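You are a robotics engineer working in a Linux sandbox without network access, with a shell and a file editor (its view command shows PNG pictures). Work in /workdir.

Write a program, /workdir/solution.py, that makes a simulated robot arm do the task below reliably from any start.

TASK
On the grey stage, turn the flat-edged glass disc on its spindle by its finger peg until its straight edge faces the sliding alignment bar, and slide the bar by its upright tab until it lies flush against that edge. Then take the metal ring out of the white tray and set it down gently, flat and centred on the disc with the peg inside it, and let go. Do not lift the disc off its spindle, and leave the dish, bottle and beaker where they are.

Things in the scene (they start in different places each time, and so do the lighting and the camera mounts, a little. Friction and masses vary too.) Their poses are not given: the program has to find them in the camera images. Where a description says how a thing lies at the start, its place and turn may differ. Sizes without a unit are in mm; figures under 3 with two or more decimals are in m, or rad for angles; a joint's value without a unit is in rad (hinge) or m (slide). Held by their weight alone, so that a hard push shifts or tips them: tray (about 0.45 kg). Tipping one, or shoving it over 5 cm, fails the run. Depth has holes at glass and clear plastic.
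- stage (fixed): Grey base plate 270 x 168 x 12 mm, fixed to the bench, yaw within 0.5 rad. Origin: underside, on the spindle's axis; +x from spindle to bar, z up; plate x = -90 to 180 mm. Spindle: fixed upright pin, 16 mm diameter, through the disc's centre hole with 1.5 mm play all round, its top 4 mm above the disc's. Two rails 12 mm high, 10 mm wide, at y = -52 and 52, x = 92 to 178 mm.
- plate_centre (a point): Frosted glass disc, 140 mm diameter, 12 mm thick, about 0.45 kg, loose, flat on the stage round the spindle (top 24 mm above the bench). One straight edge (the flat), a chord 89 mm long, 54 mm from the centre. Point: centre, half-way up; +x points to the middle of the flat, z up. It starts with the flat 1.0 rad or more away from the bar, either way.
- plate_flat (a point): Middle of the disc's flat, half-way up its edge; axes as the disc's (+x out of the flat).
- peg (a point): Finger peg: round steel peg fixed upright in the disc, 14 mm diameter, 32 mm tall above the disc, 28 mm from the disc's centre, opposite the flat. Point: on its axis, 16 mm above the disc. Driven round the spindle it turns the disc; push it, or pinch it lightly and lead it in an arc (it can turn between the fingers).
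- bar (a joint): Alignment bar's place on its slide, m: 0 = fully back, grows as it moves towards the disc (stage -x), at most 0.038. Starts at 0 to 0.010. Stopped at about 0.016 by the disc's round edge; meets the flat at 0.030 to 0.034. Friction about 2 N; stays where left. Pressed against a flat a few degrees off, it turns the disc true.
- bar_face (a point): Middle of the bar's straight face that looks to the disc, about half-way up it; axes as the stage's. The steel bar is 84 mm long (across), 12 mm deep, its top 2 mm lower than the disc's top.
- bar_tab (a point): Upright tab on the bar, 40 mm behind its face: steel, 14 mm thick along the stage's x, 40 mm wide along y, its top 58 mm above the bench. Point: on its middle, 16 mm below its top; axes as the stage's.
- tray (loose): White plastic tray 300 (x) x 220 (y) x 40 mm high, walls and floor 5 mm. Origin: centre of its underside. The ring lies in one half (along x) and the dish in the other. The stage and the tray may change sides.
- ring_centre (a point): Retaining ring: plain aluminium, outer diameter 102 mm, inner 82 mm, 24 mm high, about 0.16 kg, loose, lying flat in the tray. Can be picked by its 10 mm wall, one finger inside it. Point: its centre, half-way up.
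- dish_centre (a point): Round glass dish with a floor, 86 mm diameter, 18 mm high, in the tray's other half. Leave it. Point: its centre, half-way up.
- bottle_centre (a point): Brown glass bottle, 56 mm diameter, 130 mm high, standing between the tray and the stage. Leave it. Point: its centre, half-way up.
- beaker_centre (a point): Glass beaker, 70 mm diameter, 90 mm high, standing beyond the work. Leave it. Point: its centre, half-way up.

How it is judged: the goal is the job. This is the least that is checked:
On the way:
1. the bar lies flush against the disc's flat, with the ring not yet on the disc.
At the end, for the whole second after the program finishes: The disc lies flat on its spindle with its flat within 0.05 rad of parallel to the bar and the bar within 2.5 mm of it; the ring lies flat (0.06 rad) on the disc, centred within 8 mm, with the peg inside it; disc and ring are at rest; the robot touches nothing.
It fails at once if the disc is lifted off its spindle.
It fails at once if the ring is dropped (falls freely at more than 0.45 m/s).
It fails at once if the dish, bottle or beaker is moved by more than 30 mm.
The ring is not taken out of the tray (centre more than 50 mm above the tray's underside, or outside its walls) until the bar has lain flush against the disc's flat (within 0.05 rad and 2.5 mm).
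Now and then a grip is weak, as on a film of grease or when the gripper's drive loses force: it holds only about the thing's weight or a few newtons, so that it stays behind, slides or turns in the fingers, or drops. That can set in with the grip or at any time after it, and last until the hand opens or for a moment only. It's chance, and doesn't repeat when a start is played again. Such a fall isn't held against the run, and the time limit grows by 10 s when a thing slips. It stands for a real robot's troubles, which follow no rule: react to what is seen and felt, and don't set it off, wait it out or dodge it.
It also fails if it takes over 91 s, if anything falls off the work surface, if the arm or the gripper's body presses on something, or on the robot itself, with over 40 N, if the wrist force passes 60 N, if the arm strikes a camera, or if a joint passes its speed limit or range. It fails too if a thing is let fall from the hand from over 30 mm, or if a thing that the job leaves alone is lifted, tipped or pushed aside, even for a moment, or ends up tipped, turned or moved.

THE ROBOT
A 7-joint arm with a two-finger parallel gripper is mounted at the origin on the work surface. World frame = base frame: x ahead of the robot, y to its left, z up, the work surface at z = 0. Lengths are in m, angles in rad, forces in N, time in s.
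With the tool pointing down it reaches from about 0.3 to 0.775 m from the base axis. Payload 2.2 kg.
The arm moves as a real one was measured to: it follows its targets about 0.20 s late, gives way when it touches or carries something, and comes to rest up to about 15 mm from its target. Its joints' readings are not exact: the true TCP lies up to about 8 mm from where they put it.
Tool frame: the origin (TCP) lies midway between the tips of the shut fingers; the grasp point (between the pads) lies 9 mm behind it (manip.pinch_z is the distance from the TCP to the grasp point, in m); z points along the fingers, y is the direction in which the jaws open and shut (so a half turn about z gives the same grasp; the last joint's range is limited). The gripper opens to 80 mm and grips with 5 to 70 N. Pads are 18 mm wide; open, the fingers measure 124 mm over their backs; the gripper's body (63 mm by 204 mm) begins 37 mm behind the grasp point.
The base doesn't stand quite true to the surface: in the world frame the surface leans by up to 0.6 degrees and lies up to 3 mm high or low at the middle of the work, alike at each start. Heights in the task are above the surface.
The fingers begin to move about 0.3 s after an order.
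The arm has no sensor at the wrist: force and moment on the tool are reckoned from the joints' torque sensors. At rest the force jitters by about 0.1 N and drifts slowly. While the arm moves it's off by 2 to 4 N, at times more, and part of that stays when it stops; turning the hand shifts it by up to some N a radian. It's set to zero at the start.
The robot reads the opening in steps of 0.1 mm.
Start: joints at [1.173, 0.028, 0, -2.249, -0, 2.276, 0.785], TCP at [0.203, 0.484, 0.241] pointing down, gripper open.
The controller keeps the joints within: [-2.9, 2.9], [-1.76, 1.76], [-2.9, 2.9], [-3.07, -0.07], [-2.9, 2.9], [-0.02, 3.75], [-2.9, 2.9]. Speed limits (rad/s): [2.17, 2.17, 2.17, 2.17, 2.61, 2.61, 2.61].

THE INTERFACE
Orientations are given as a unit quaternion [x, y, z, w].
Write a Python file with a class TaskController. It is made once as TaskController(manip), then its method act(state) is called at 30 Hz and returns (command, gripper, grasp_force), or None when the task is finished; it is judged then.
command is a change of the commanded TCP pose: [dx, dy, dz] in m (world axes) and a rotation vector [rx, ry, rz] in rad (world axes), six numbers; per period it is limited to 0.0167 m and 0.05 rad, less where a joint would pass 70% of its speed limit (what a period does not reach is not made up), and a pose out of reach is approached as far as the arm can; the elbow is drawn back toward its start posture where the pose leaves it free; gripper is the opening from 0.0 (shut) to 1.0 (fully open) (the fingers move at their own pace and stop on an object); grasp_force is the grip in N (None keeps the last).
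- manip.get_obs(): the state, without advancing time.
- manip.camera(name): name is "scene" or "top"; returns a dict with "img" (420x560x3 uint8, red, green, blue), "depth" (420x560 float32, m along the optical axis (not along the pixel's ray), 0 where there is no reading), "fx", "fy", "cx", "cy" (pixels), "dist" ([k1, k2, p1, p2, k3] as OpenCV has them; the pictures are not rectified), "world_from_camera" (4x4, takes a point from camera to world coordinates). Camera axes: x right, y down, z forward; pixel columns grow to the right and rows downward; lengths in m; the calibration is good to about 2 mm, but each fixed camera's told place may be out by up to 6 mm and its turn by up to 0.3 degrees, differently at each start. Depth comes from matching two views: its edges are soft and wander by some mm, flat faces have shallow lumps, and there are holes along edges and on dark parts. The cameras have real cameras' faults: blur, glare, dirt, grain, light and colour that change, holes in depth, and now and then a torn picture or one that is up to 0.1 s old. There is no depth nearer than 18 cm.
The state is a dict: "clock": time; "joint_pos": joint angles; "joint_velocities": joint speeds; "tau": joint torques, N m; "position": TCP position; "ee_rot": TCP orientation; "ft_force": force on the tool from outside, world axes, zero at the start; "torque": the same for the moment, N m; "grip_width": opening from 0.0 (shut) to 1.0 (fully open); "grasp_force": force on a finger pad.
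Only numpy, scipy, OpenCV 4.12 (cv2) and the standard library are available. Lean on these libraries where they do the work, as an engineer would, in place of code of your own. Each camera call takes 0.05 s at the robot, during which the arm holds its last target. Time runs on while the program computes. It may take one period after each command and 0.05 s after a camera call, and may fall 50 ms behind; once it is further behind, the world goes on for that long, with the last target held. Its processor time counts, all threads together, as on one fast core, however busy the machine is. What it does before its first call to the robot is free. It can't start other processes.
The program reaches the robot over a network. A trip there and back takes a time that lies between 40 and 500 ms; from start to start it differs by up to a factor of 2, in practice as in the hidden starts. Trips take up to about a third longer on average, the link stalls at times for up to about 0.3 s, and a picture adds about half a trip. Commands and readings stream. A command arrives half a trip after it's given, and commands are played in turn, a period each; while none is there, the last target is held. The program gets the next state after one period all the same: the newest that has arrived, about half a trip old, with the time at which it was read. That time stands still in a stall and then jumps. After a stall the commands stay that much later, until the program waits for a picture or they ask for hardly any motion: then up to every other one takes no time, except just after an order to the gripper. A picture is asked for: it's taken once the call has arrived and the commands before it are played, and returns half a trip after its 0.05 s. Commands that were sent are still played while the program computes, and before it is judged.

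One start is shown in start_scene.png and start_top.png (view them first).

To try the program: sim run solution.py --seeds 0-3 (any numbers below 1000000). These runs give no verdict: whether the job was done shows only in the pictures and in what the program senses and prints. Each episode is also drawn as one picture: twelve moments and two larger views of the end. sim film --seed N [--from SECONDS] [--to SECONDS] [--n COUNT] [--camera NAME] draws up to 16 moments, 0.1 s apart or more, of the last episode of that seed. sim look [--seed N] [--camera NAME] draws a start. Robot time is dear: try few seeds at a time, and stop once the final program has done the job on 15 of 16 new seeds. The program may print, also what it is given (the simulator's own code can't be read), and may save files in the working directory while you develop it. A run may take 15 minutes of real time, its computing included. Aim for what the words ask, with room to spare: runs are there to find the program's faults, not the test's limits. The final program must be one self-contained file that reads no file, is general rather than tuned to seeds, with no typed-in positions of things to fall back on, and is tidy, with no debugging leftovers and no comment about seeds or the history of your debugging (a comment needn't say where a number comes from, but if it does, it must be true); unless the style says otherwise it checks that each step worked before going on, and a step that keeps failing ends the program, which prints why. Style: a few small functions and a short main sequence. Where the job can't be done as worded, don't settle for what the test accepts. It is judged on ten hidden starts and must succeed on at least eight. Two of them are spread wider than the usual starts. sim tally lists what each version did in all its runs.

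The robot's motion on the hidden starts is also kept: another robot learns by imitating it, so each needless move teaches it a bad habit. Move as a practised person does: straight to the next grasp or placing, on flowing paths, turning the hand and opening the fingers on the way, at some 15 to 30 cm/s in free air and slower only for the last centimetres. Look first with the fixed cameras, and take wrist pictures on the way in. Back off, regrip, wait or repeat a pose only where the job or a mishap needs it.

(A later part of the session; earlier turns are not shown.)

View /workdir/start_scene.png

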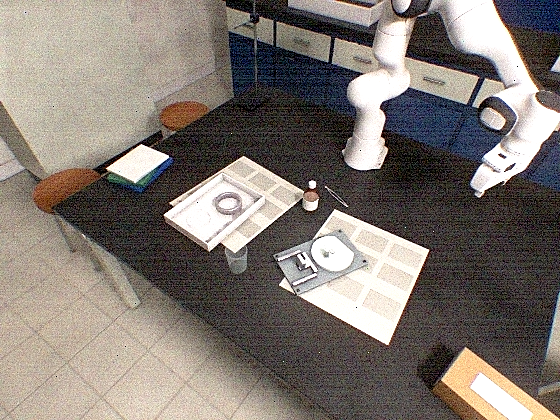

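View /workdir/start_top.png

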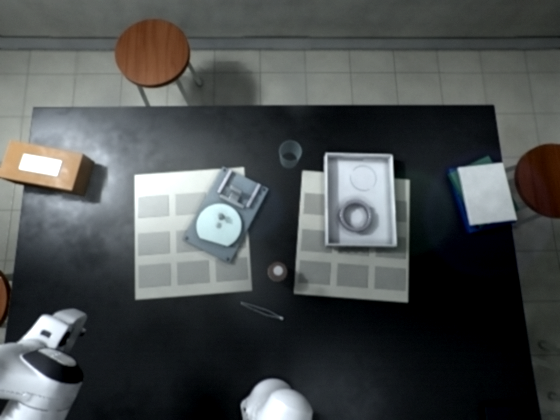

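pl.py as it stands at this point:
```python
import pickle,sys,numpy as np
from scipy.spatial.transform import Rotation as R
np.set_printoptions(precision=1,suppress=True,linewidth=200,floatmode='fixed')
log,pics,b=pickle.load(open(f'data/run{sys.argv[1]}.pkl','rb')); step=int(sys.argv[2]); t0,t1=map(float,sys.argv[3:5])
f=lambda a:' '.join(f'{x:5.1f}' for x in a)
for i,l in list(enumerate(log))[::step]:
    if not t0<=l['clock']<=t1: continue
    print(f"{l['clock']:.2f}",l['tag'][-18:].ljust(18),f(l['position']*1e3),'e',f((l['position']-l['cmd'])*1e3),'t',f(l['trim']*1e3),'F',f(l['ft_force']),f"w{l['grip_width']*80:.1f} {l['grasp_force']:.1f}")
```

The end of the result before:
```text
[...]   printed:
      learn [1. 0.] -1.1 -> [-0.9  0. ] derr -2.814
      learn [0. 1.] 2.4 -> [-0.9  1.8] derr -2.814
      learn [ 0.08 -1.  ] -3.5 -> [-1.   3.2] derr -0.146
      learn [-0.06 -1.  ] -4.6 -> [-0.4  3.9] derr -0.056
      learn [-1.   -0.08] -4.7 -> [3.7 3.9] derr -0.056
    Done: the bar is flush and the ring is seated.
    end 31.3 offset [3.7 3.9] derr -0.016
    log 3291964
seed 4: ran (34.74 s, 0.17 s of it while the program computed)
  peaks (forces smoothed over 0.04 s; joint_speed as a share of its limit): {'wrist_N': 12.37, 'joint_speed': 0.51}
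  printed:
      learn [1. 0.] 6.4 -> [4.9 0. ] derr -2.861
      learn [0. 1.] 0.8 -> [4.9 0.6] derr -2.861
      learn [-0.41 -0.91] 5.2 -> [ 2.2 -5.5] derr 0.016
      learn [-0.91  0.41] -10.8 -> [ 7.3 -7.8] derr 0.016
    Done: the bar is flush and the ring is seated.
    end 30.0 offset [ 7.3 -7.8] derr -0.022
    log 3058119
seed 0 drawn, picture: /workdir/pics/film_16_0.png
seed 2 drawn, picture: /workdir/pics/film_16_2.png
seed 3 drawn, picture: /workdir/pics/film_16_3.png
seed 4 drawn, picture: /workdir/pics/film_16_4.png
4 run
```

```bash
cd /workdir; python3 an.py 0 2 3 4; python3 pl.py 4 6 3.5 30
```

View /workdir/a.png

```text
0 offset [ 4.1882 -6.4062] yaw -0.48 shift [-5.275 -0.975] [7.9125 1.4625]
   end top disc [-0.7123  0.1898] 0.031 0 ring [ 4.5287 -6.0912] [0.0153 0.0006 0.0413] 0.0141
   end scene disc [-2.1728 -1.2392] -0.031 0 ring [ 4.2905 -7.1586] [0.0228 0.018  0.0425] 0.0122
   end scene disc [-2.121  -0.1758] -0.031 0 ring [ 0.6871 -7.7388] [ 0.0411 -0.0292  0.0406] 0.0122
2 offset [-1.7565 -8.6917] yaw -0.41 shift [-0.7875  4.3125] [ 1.1812 -6.4687]
   end top disc [-0.3361  0.6718] 0.056 0 ring [ 9.2877 -2.4734] [-0.0316  0.0317  0.0422] 0.0158
   end scene disc [-2.0381 -0.7457] -0.394 0 ring [ 5.4522 -3.9968] [0.0216 0.0583 0.0399] 0.0125
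   end scene disc [-1.848  -0.3456] -0.394 0 ring [ 5.5122 -3.9255] [0.0092 0.0917 0.0397] 0.0115
3 offset [3.669  3.9255] yaw 0.08 shift [0.05 1.45] [-0.075 -2.175]
   end top disc [1.8451 2.1062] 0.022 0 ring [1.663  6.5108] [-0.0009  0.0298  0.0409] 0.0136
   end scene disc [1.1751 1.0742] -0.006 0 ring [-2.6179  4.2701] [0.0429 0.0302 0.0422] 0.014
   end scene disc [1.3406 1.5623] -0.003 0 ring [-1.5784  3.1814] [-1.0024  1.1637  0.0786] 0.0137
4 offset [ 7.2728 -7.7809] yaw -0.42 shift [ 1.0875 -1.1375] [-1.6312  1.7063]
   end top disc [-0.4507  1.7159] 0.025 0 ring [ 0.979  -6.0461] [0.0172 0.0208 0.041 ] 0.0143
   end scene disc [-0.9774  5.6358] -0.003 0 ring [-1.0698 -9.1126] [0.0014 0.0458 0.0404] 0.0108
   end scene disc [-0.9029  6.0802] -0.006 0 ring [ 1.3645 -8.4307] [-0.0091  0.0535  0.04  ] 0.0108
3.52 rn_disc/reach_down 408.9   2.5 169.4 e -39.6  92.2  17.6 t  -0.0   0.0  -0.0 F   5.0   0.4   0.6 w52.0 0.0
3.73 rn_disc/reach_down 429.4 -47.4 163.4 e -40.0  91.4  19.2 t  -0.0   0.0  -0.0 F   4.0  -0.4   0.8 w52.0 0.0
3.92 rn_disc/reach_down 449.1 -94.7 157.6 e -41.3  93.3  21.1 t  -0.0   0.0  -0.0 F   4.7   1.9  -1.3 w52.0 0.0
3.97 rn_disc/reach_down 454.4 -107.6 156.1 e -57.1 129.5  27.2 t  -0.0   0.0  -0.0 F   4.1  -0.1  -0.0 w52.0 0.0
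4.33 rn_disc/reach_down 487.4 -189.4 142.2 e -42.6  90.9  23.6 t  -0.0   0.0  -0.0 F   5.8  -2.7   0.2 w52.0 0.0
4.53 rn_disc/reach_down 502.0 -215.4 136.3 e -34.0  79.1  41.1 t  -0.0   0.0  -0.0 F   5.5   0.5  -0.7 w52.0 0.0
4.71 rn_disc/reach_down 518.6 -257.8 132.0 e -17.5  36.9  62.3 t   0.2   0.5  -2.1 F   6.1   0.1   0.3 w52.0 0.0
4.92 rn_disc/reach_down 530.3 -294.0 113.1 e  -5.8   0.7  59.3 t   1.5   2.9  -2.9 F   7.3  -0.2   1.6 w52.0 0.0
5.12 rn_disc/reach_down 533.2 -295.8  82.6 e  -2.9  -1.0  39.9 t   2.8   2.7  -1.5 F   5.6   0.4  -0.9 w52.0 0.0
5.33 rn_disc/reach_down 536.0 -291.4  57.2 e  -0.1   3.3  17.2 t   2.4   1.2  -2.7 F   6.2  -0.7   0.8 w52.0 0.0
5.52 n_disc/settle/hold 538.5 -289.8  45.0 e   2.4   5.0   5.0 t   1.6  -0.5  -2.4 F   6.6   0.0   1.0 w52.0 0.0
5.72 n_disc/settle/hold 539.9 -291.2  39.0 e   3.8   3.6  -1.0 t   0.2  -1.6  -2.4 F   6.0   0.5   0.5 w52.0 0.0
5.92 n_disc/settle/hold 539.9 -293.4  37.9 e   3.8   1.4  -2.1 t  -1.0  -1.9  -2.4 F   5.7   0.8   0.3 w52.0 0.0
6.12 n_disc/settle/hold 539.3 -295.6  37.4 e   3.2  -0.9  -2.6 t  -2.0  -1.4  -2.4 F   6.2   0.8  -0.6 w52.0 0.0
6.67 /confirm_grip/hold 538.5 -297.1  35.4 e   2.4  -2.4  -4.6 t  -2.3  -1.2  -2.4 F   6.4  -0.5   0.6 w52.0 0.0
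6.88 /confirm_grip/hold 538.6 -297.0  35.2 e   2.5  -2.3  -4.8 t  -2.3  -1.2  -2.4 F   6.6  -0.7   0.6 w52.0 0.0
7.08 /confirm_grip/hold 538.7 -296.8  34.8 e   2.6  -2.0  -5.2 t  -2.3  -1.2  -2.4 F   6.6  -1.0   0.7 w45.1 0.0
7.28 /confirm_grip/hold 538.5 -297.0  34.3 e   2.4  -2.2  -5.7 t  -2.3  -1.2  -2.4 F   6.9  -1.0   0.9 w26.5 0.0
7.48 /confirm_grip/hold 539.2 -296.4  34.1 e   3.1  -1.6  -5.9 t  -2.3  -1.2  -2.4 F   6.2  -0.6   2.1 w13.6 10.0
7.68 turn_disc/lead_peg 539.2 -296.4  34.1 e  -1.5  -1.9  -5.9 t  -2.3  -1.2  -2.4 F   6.3  -0.5   1.9 w13.6 10.0
7.88 turn_disc/lead_peg 539.9 -296.0  34.2 e   3.0   1.9  -5.8 t  -2.3  -1.2  -2.4 F   6.6  -1.0  -0.9 w13.6 10.0
8.08 turn_disc/lead_peg 539.7 -296.4  34.2 e   8.6   5.0  -5.8 t  -2.3  -1.2  -2.4 F   6.8   0.4  -1.5 w13.6 10.0
8.28 turn_disc/lead_peg 537.7 -299.7  34.2 e  12.9   3.7  -5.8 t  -2.3  -1.2  -2.4 F   5.2   5.0   0.5 w13.6 10.0
8.46 turn_disc/lead_peg 535.7 -301.5  34.1 e  17.5   2.4  -5.9 t  -2.3  -1.2  -2.4 F   4.4   4.7  -0.0 w13.6 10.0
8.68 turn_disc/lead_peg 532.1 -303.7  33.9 e  20.4  -1.0  -6.1 t  -2.3  -1.2  -2.4 F   5.9   2.2   0.9 w13.6 10.0
8.86 turn_disc/lead_peg 528.5 -305.1  33.7 e  23.0  -5.0  -6.3 t  -2.3  -1.2  -2.4 F   4.1   0.7   1.1 w13.6 10.0
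9.08 turn_disc/lead_peg 522.3 -305.5  33.6 e  22.1  -9.5  -6.4 t  -2.3  -1.2  -2.4 F   4.0   1.1   1.8 w13.6 10.0
9.27 turn_disc/lead_peg 517.0 -304.5  33.4 e  20.9 -13.6  -6.6 t  -2.3  -1.2  -2.4 F   3.4   1.6   2.0 w13.6 10.0
9.47 turn_disc/lead_peg 511.4 -301.8  33.3 e  18.2 -17.0  -6.7 t  -2.3  -1.2  -2.4 F   3.3   1.5   3.1 w13.6 10.0
9.68 turn_disc/lead_peg 506.9 -297.4  33.2 e  15.0 -19.1  -6.8 t  -2.3  -1.2  -2.4 F   4.1   1.5   1.6 w13.6 10.0
9.88 turn_disc/lead_peg 503.7 -292.6  33.1 e  11.5 -21.0  -6.9 t  -2.3  -1.2  -2.4 F   3.0   1.2   1.5 w13.6 10.0
10.07 turn_disc/lead_peg 502.0 -287.3  33.1 e   8.2 -22.1  -6.9 t  -2.3  -1.2  -2.4 F   2.0   3.5   0.7 w13.6 10.0
10.26 turn_disc/lead_peg 501.1 -282.1  33.0 e   5.5 -21.9  -7.0 t  -2.3  -1.2  -2.4 F   1.0   3.0   1.5 w13.6 10.0
10.47 turn_disc/lead_peg 501.4 -276.1  33.0 e   5.2 -17.9  -7.0 t  -2.3  -1.2  -2.4 F   0.1   2.8   3.1 w13.6 10.0
10.68 turn_disc/lead_peg 501.8 -272.6  33.0 e   5.0 -15.9  -7.0 t  -2.3  -1.2  -2.4 F   0.1   3.3   2.6 w13.6 10.0
10.87 ad_peg/settle/hold 502.3 -269.7  33.0 e   5.3 -13.8  -7.0 t  -2.3  -1.2  -2.4 F  -0.3   3.6   2.4 w13.6 10.0
11.08 _disc/release/hold 502.7 -268.1  33.0 e   8.7  -3.2  -7.0 t  -1.0   2.5  -2.4 F   0.2   4.0   2.3 w13.6 10.0
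11.50 _disc/release/hold 502.8 -268.0  33.0 e   8.8  -3.1  -7.0 t  -1.0   2.5  -2.4 F   1.2   5.8   2.2 w13.6 10.0
11.69 _disc/release/hold 502.8 -268.0  33.0 e   8.8  -3.1  -7.0 t  -1.0   2.5  -2.4 F   1.3   6.3   2.0 w13.6 10.0
11.90 ide_bar/reach_down 502.5 -267.2  31.7 e   8.6  -2.3  -8.5 t  -4.8   3.5   1.1 F   2.0   6.6   1.1 w30.0 0.0
12.10 ide_bar/reach_down 502.0 -267.0  31.1 e   8.0  -2.1 -19.3 t  -7.5   4.2   4.2 F   2.7   6.7   0.7 w49.2 0.0
12.30 ide_bar/reach_down 498.6 -266.8  35.6 e   3.3  -1.2 -44.1 t  -8.3   4.7   5.3 F   3.6   7.2  -0.7 w57.3 0.0
12.49 ide_bar/reach_down 495.7 -266.3  52.0 e -11.5   5.3 -42.4 t  -9.0   5.2   4.6 F   3.1   7.2  -0.9 w69.5 0.0
12.70 ide_bar/reach_down 496.6 -264.1  76.7 e -30.3  17.4 -18.3 t  -7.9   4.3   4.1 F   2.1   7.2   0.6 w70.1 0.0
12.90 ide_bar/reach_down 501.7 -265.2  94.1 e -45.2  26.3  -0.9 t  -5.1   2.8   2.6 F   2.2   7.3  -0.3 w70.1 0.0
13.09 ide_bar/reach_down 513.4 -273.4 101.7 e -53.6  28.2   6.7 t  -3.3   1.8   1.7 F   2.7   7.8   0.6 w70.1 0.0
13.30 ide_bar/reach_down 533.3 -286.0 102.5 e -53.8  25.7   7.5 t  -2.1   1.2   1.1 F   5.4   8.2   1.6 w70.1 0.0
13.48 ide_bar/reach_down 552.9 -295.9 100.3 e -54.3  25.8   5.4 t  -1.4   0.7   0.7 F   5.3   7.6  -0.1 w70.1 0.0
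13.70 ide_bar/reach_down 575.8 -307.3  98.8 e -46.5  22.0  11.1 t  -0.9   0.5   0.5 F   6.1   8.2  -0.3 w70.1 0.0
13.88 ide_bar/reach_down 594.6 -316.8  98.3 e -30.8  14.1  30.5 t  -1.1   1.1  -0.7 F   6.7   7.0  -0.5 w70.1 0.0
14.10 ide_bar/reach_down 614.8 -325.0  91.5 e -10.6   5.9  39.1 t  -0.7   0.7  -0.3 F   8.3   5.5   1.9 w70.1 0.0
14.28 ide_bar/reach_down 622.4 -328.1  71.8 e  -3.0   2.8  29.8 t   1.0  -0.7   0.1 F   8.4   5.8  -0.3 w70.1 0.0
14.50 ide_bar/reach_down 623.4 -327.9  50.5 e  -2.0   3.0  10.5 t   1.4  -1.6  -0.3 F   8.5   6.8   0.4 w70.1 0.0
14.70 /confirm_grip/hold 625.6 -329.6  41.8 e   0.2   1.4   1.8 t   1.4  -1.8  -0.2 F   8.5   6.3   1.0 w70.1 0.0
14.90 /confirm_grip/hold 626.9 -330.9  39.3 e   1.5  -0.0  -0.7 t   1.4  -1.8  -0.2 F   8.5   6.0   1.0 w70.1 0.0
15.10 /confirm_grip/hold 627.9 -331.6  39.6 e   2.4  -0.7  -0.4 t   1.4  -1.8  -0.2 F   8.6   5.2   0.8 w69.2 0.0
15.30 /confirm_grip/hold 628.3 -331.7  39.2 e   2.8  -0.8  -0.8 t   1.4  -1.8  -0.2 F   8.7   5.3   0.5 w52.0 0.0
15.49 /confirm_grip/hold 628.5 -331.8  38.8 e   3.0  -0.9  -1.2 t   1.4  -1.8  -0.2 F   8.6   5.3   0.9 w32.9 0.0
15.69 /confirm_grip/hold 629.1 -332.2  38.5 e   3.7  -1.3  -1.5 t   1.4  -1.8  -0.2 F   7.6   5.5   2.2 w14.2 24.8
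15.90 slide_bar          629.4 -332.3  38.5 e   4.2  -1.5  -1.5 t   1.4  -1.8  -0.2 F   6.6   6.1   3.1 w14.2 24.7
16.10 slide_bar          629.7 -332.4  38.5 e  12.8  -5.3  -1.5 t   1.4  -1.8  -0.2 F   6.4   6.2   3.3 w14.2 24.7
16.29 slide_bar          629.9 -332.5  38.4 e  25.6 -11.1  -1.6 t   1.4  -1.8  -0.2 F   6.1   6.2   3.8 w14.2 24.7
16.48 slide_bar          630.0 -332.6  38.4 e  33.7 -14.7  -1.6 t   1.4  -1.8  -0.2 F  10.1   4.8   4.0 w14.0 24.4
16.69 slide_bar          624.7 -330.1  38.3 e  33.0 -14.4  -1.7 t   1.4  -1.8  -0.2 F  11.7   4.7   4.0 w14.0 24.6
16.89 slide_bar          616.5 -326.4  38.2 e  29.4 -12.7  -1.8 t   1.4  -1.8  -0.2 F  10.5   3.9   2.2 w14.0 24.6
17.10 slide_bar          610.5 -323.7  38.1 e  27.9 -12.1  -1.9 t   1.4  -1.8  -0.2 F  10.1   4.4   2.7 w14.0 24.6
17.30 slide_bar          607.4 -322.3  38.0 e  29.4 -12.7  -2.0 t   1.4  -1.8  -0.2 F  12.3   2.9   3.5 w13.9 24.7
17.50 e_bar/release/hold 607.4 -322.3  38.0 e   0.2   0.5  -2.0 t  -2.3  -0.2  -0.2 F  17.3   0.9  -0.1 w13.9 24.9
17.70 e_bar/release/hold 607.5 -322.3  38.0 e   0.2   0.5  -2.0 t  -2.3  -0.2  -0.2 F  18.9   0.4  -0.5 w13.9 25.1
17.90 e_bar/release/hold 607.6 -322.3  38.1 e   0.4   0.4  -1.9 t  -2.3  -0.2  -0.2 F  13.7   2.7  -1.8 w13.9 25.0
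18.10 ove_ring/pick_ring 604.8 -321.6  36.8 e  -2.5   1.1  -3.2 t  -1.5  -0.5   0.8 F   8.7   4.6   0.8 w28.6 0.0
18.27 ove_ring/pick_ring 604.2 -321.6  36.6 e  -3.1   1.1 -10.5 t  -0.3  -1.0   2.2 F   9.0   4.3   0.9 w46.0 0.0
18.49 ove_ring/pick_ring 604.1 -321.5  36.5 e  -3.1   1.2 -39.6 t   0.6  -1.3   3.1 F   9.1   4.2   0.7 w52.0 0.0
18.69 ove_ring/pick_ring 604.8 -321.7  40.6 e  -2.8  -4.7 -67.6 t   1.5  -1.7   3.4 F   7.4   4.4  -1.2 w52.0 0.0
18.90 ove_ring/pick_ring 607.6 -322.9  68.0 e  -2.0 -42.5 -51.8 t   1.3  -1.4   2.6 F   8.0   3.8  -0.0 w52.0 0.0
19.09 ove_ring/pick_ring 611.1 -317.9 103.3 e  -1.4 -91.0 -16.7 t   0.8  -0.9   1.7 F   8.2   3.1  -0.8 w52.0 0.0
19.30 ove_ring/pick_ring 613.6 -281.0 117.9 e  -1.9 -108.0  -2.1 t   0.5  -0.6   1.1 F   8.7   3.9  -0.3 w52.0 0.0
19.49 ove_ring/pick_ring 615.8 -224.2 115.2 e  -2.6 -105.1  -4.8 t   0.4  -0.4   0.7 F   7.7   6.0   0.9 w52.0 0.0
19.70 ove_ring/pick_ring 617.9 -163.3 113.1 e  -3.5 -98.1  -6.9 t   0.2  -0.3   0.5 F   7.2   5.3   0.7 w52.0 0.0
19.89 ove_ring/pick_ring 618.6 -111.1 113.5 e  -5.8 -99.9  -6.5 t   0.1  -0.2   0.3 F   5.9   7.3   1.5 w52.0 0.0
20.10 ove_ring/pick_ring 619.4 -54.6 114.3 e  -7.9 -96.2  -5.1 t   0.1  -0.1   0.2 F   5.7   6.1  -0.5 w52.0 0.0
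20.30 ove_ring/pick_ring 620.2  -0.1 115.0 e  -8.8 -73.4   8.0 t   0.1  -0.1   0.1 F   6.1   5.0   0.1 w52.0 0.0
20.50 ove_ring/pick_ring 618.7  51.5 116.4 e -10.6 -25.2  37.2 t   0.0  -0.0   0.1 F   5.1   8.0   1.1 w52.0 0.0
20.68 ove_ring/pick_ring 616.8  81.6 111.3 e -12.5   4.9  55.7 t   6.8  -3.1  -1.2 F   3.5   7.9   1.4 w52.0 0.0
20.88 ove_ring/pick_ring 618.4  85.8  88.1 e -10.9   9.1  47.6 t   9.5  -7.0  -1.5 F   3.2   6.9   1.8 w52.0 0.0
21.09 ove_ring/pick_ring 623.8  77.6  57.1 e  -5.4   0.9  30.3 t  11.0  -6.0  -1.1 F   1.1   8.0   1.9 w52.0 0.0
21.29 ove_ring/pick_ring 628.3  73.1  39.1 e  -1.0  -3.6  21.8 t  11.0  -4.5  -1.7 F   2.2   6.6   1.8 w52.0 0.0
21.48 ove_ring/pick_ring 630.6  73.9  28.0 e   1.4  -2.8  16.0 t  10.3  -3.8  -1.2 F   3.4   7.4   1.6 w52.0 0.0
21.70 ove_ring/pick_ring 631.3  76.1  17.1 e   2.0  -0.6  10.1 t   9.7  -3.8  -1.4 F   3.4   8.4   2.7 w52.0 0.0
22.34 /confirm_grip/hold 632.3  76.8  14.0 e   3.0   0.2   0.2 t   9.5  -3.8  -2.0 F   3.5   8.6   2.7 w48.6 0.0
22.55 /confirm_grip/hold 632.2  76.6  13.6 e   3.0  -0.1  -0.2 t   9.5  -3.8  -2.0 F   3.3   8.6   2.6 w29.0 0.0
22.73 /confirm_grip/hold 632.2  76.7  13.3 e   3.0   0.0  -0.5 t   9.5  -3.8  -2.0 F   2.1   8.8   3.3 w10.8 10.6
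22.95 ve_ring/place_ring 633.9  77.4  14.2 e   4.6   0.7   0.2 t   7.5  -4.1  -2.2 F   2.4   7.9   4.6 w8.8 41.8
23.15 ve_ring/place_ring 634.1  77.3  14.2 e   4.9   0.6 -10.0 t   5.8  -4.3  -2.3 F   2.1   8.1   4.8 w8.8 41.2
23.35 ve_ring/place_ring 634.3  77.3  14.3 e   5.0   0.6 -41.5 t   4.5  -4.4  -2.2 F   2.0   8.0   4.4 w8.8 41.2
23.54 ve_ring/place_ring 633.4  77.2  20.2 e   6.8   8.6 -65.9 t   2.8  -4.7  -2.3 F   4.2   8.2  -2.5 w8.8 41.2
23.75 ve_ring/place_ring 634.0  75.7  47.6 e  20.1  45.9 -47.3 t   1.8  -3.8  -2.2 F   3.6   7.2  -2.0 w8.8 41.2
23.93 ve_ring/place_ring 630.1  63.4  75.9 e  33.0  84.7 -19.1 t   1.2  -2.4  -1.4 F   3.1   9.3  -0.7 w8.8 41.2
24.15 ve_ring/place_ring 611.7  15.7  84.6 e  31.3  88.4 -10.4 t   0.8  -1.6  -0.9 F   3.6   7.0  -0.6 w8.8 41.2
24.34 ve_ring/place_ring 592.4 -38.9  83.1 e  28.8  85.1 -11.9 t   0.5  -1.0  -0.6 F   2.9   8.0  -3.2 w8.8 41.2
24.52 ve_ring/place_ring 575.0 -86.7  82.8 e  28.1  88.7 -12.2 t   0.3  -0.7  -0.4 F   3.6   7.7  -2.5 w8.8 41.2
24.75 ve_ring/place_ring 554.2 -142.7  84.3 e  24.1  84.0 -10.7 t   0.2  -0.4  -0.2 F   4.3   8.2  -1.6 w8.8 41.2
24.94 ve_ring/place_ring 536.5 -191.2  85.4 e  23.1  86.6  -9.5 t   0.1  -0.3  -0.2 F   2.3   7.3  -2.0 w8.8 41.2
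25.14 ve_ring/place_ring 516.2 -241.2  85.8 e  15.4  74.8  -2.7 t   0.1  -0.2  -0.1 F   4.9   8.0  -2.3 w8.8 41.2
25.35 ve_ring/place_ring 494.5 -289.9  88.1 e  -3.8  33.8   9.6 t   0.1  -0.1  -0.1 F   2.4   5.0  -1.8 w8.8 41.2
25.55 e_ring/settle/hold 484.4 -318.8  85.6 e -13.9   4.9   8.0 t   6.3  -1.8   0.1 F   2.5   5.6  -1.0 w8.8 41.2
25.73 e_ring/settle/hold 486.4 -322.2  77.4 e -11.9   1.5  -0.2 t  10.3  -1.8   0.1 F   3.5   7.1  -1.6 w8.8 41.2
25.93 e_ring/settle/hold 494.6 -323.1  75.1 e  -3.8   0.6  -2.5 t   9.9  -1.9   0.1 F   3.3   7.3  -0.5 w8.8 41.2
26.15 e_ring/settle/hold 499.2 -323.8  75.0 e   0.9  -0.1  -2.6 t   9.8  -2.0   0.1 F   3.5   8.2  -0.6 w8.8 41.2
26.35 ve_ring/place_ring 499.4 -324.0  74.9 e   1.1  -0.2  -2.7 t   9.3  -1.8   0.1 F   3.4   8.1  -1.0 w8.8 41.2
26.54 ve_ring/place_ring 499.4 -324.0  74.9 e   0.9  -0.1   0.5 t   9.0  -1.8   0.1 F   3.2   8.1  -1.1 w8.8 41.2
26.75 ve_ring/place_ring 499.3 -323.9  74.6 e   0.1   0.2   9.0 t   8.7  -1.7   0.1 F   3.3   8.2  -0.8 w8.8 41.2
26.93 ve_ring/place_ring 498.7 -323.5  71.3 e  -1.2   0.9  14.6 t   8.8  -1.8   0.1 F   3.5   8.5  -0.5 w8.8 41.2
27.15 ve_ring/place_ring 498.2 -323.2  61.7 e  -2.4   1.5  14.0 t   9.4  -2.3   0.1 F   3.6   8.6   0.4 w8.8 41.2
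27.33 ve_ring/place_ring 498.9 -323.6  53.1 e  -2.2   1.4  13.0 t   9.8  -2.6   0.1 F   3.8   8.2   1.4 w8.8 41.2
27.55 ve_ring/place_ring 500.2 -324.4  43.6 e  -0.9   0.6   8.5 t  10.0  -2.7   0.1 F   3.5   7.6   1.1 w8.8 41.2
27.73 ve_ring/place_ring 500.9 -324.8  37.4 e  -0.1   0.1   7.3 t  10.0  -2.7   0.1 F   3.6   6.7   0.4 w8.8 41.2
27.95 ve_ring/place_ring 501.5 -325.2  31.8 e   0.4  -0.2   6.8 t   9.8  -2.6   0.1 F   2.8   6.7   0.7 w8.8 41.2
28.14 ve_ring/place_ring 501.9 -325.4  28.3 e   0.8  -0.4   8.3 t   9.6  -2.5   0.1 F   1.5   6.5   3.0 w8.8 41.2
28.32 _ring/release/hold 502.5 -325.5  28.0 e   1.4  -0.6  -0.2 t   9.4  -2.4  -2.0 F   1.6   6.1   3.7 w8.8 41.2
28.55 _ring/release/hold 503.3 -325.9  28.1 e   2.3  -0.9  -0.1 t   9.4  -2.4  -2.0 F   1.9   5.6   2.8 w8.8 41.1
28.74 _ring/release/hold 503.3 -325.8  28.0 e   2.3  -0.9  -0.2 t   9.4  -2.4  -2.0 F   2.3   5.2   1.4 w13.6 0.1
28.95 ve_ring/place_ring 503.4 -325.9  28.1 e   2.3  -1.0  -0.9 t   8.0  -1.9  -1.9 F   2.1   5.2   1.7 w33.5 0.2
29.14 ve_ring/place_ring 503.4 -325.9  28.1 e   2.4  -1.0 -11.2 t   7.5  -1.6  -1.8 F   1.9   4.9   2.1 w43.7 0.4
29.34 ve_ring/place_ring 503.4 -326.0  28.1 e   2.4  -1.0 -42.0 t   6.7  -1.3  -1.8 F   1.9   4.8   2.0 w44.0 0.5
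29.55 ve_ring/place_ring 504.5 -326.6  31.5 e   3.5  -1.7 -88.5 t   5.6  -0.8  -1.7 F   1.8   5.4  -1.3 w44.0 0.0
29.75 ve_ring/place_ring 507.4 -328.5  56.5 e   6.3  -3.6 -97.4 t   3.3   0.5  -2.0 F   1.7   5.3  -3.7 w44.0 0.0
29.94 ve_ring/place_ring 509.4 -330.1 105.4 e   8.4  -5.2 -52.9 t   0.4   2.4  -1.8 F   2.4   5.0  -0.8 w44.0 0.0
```

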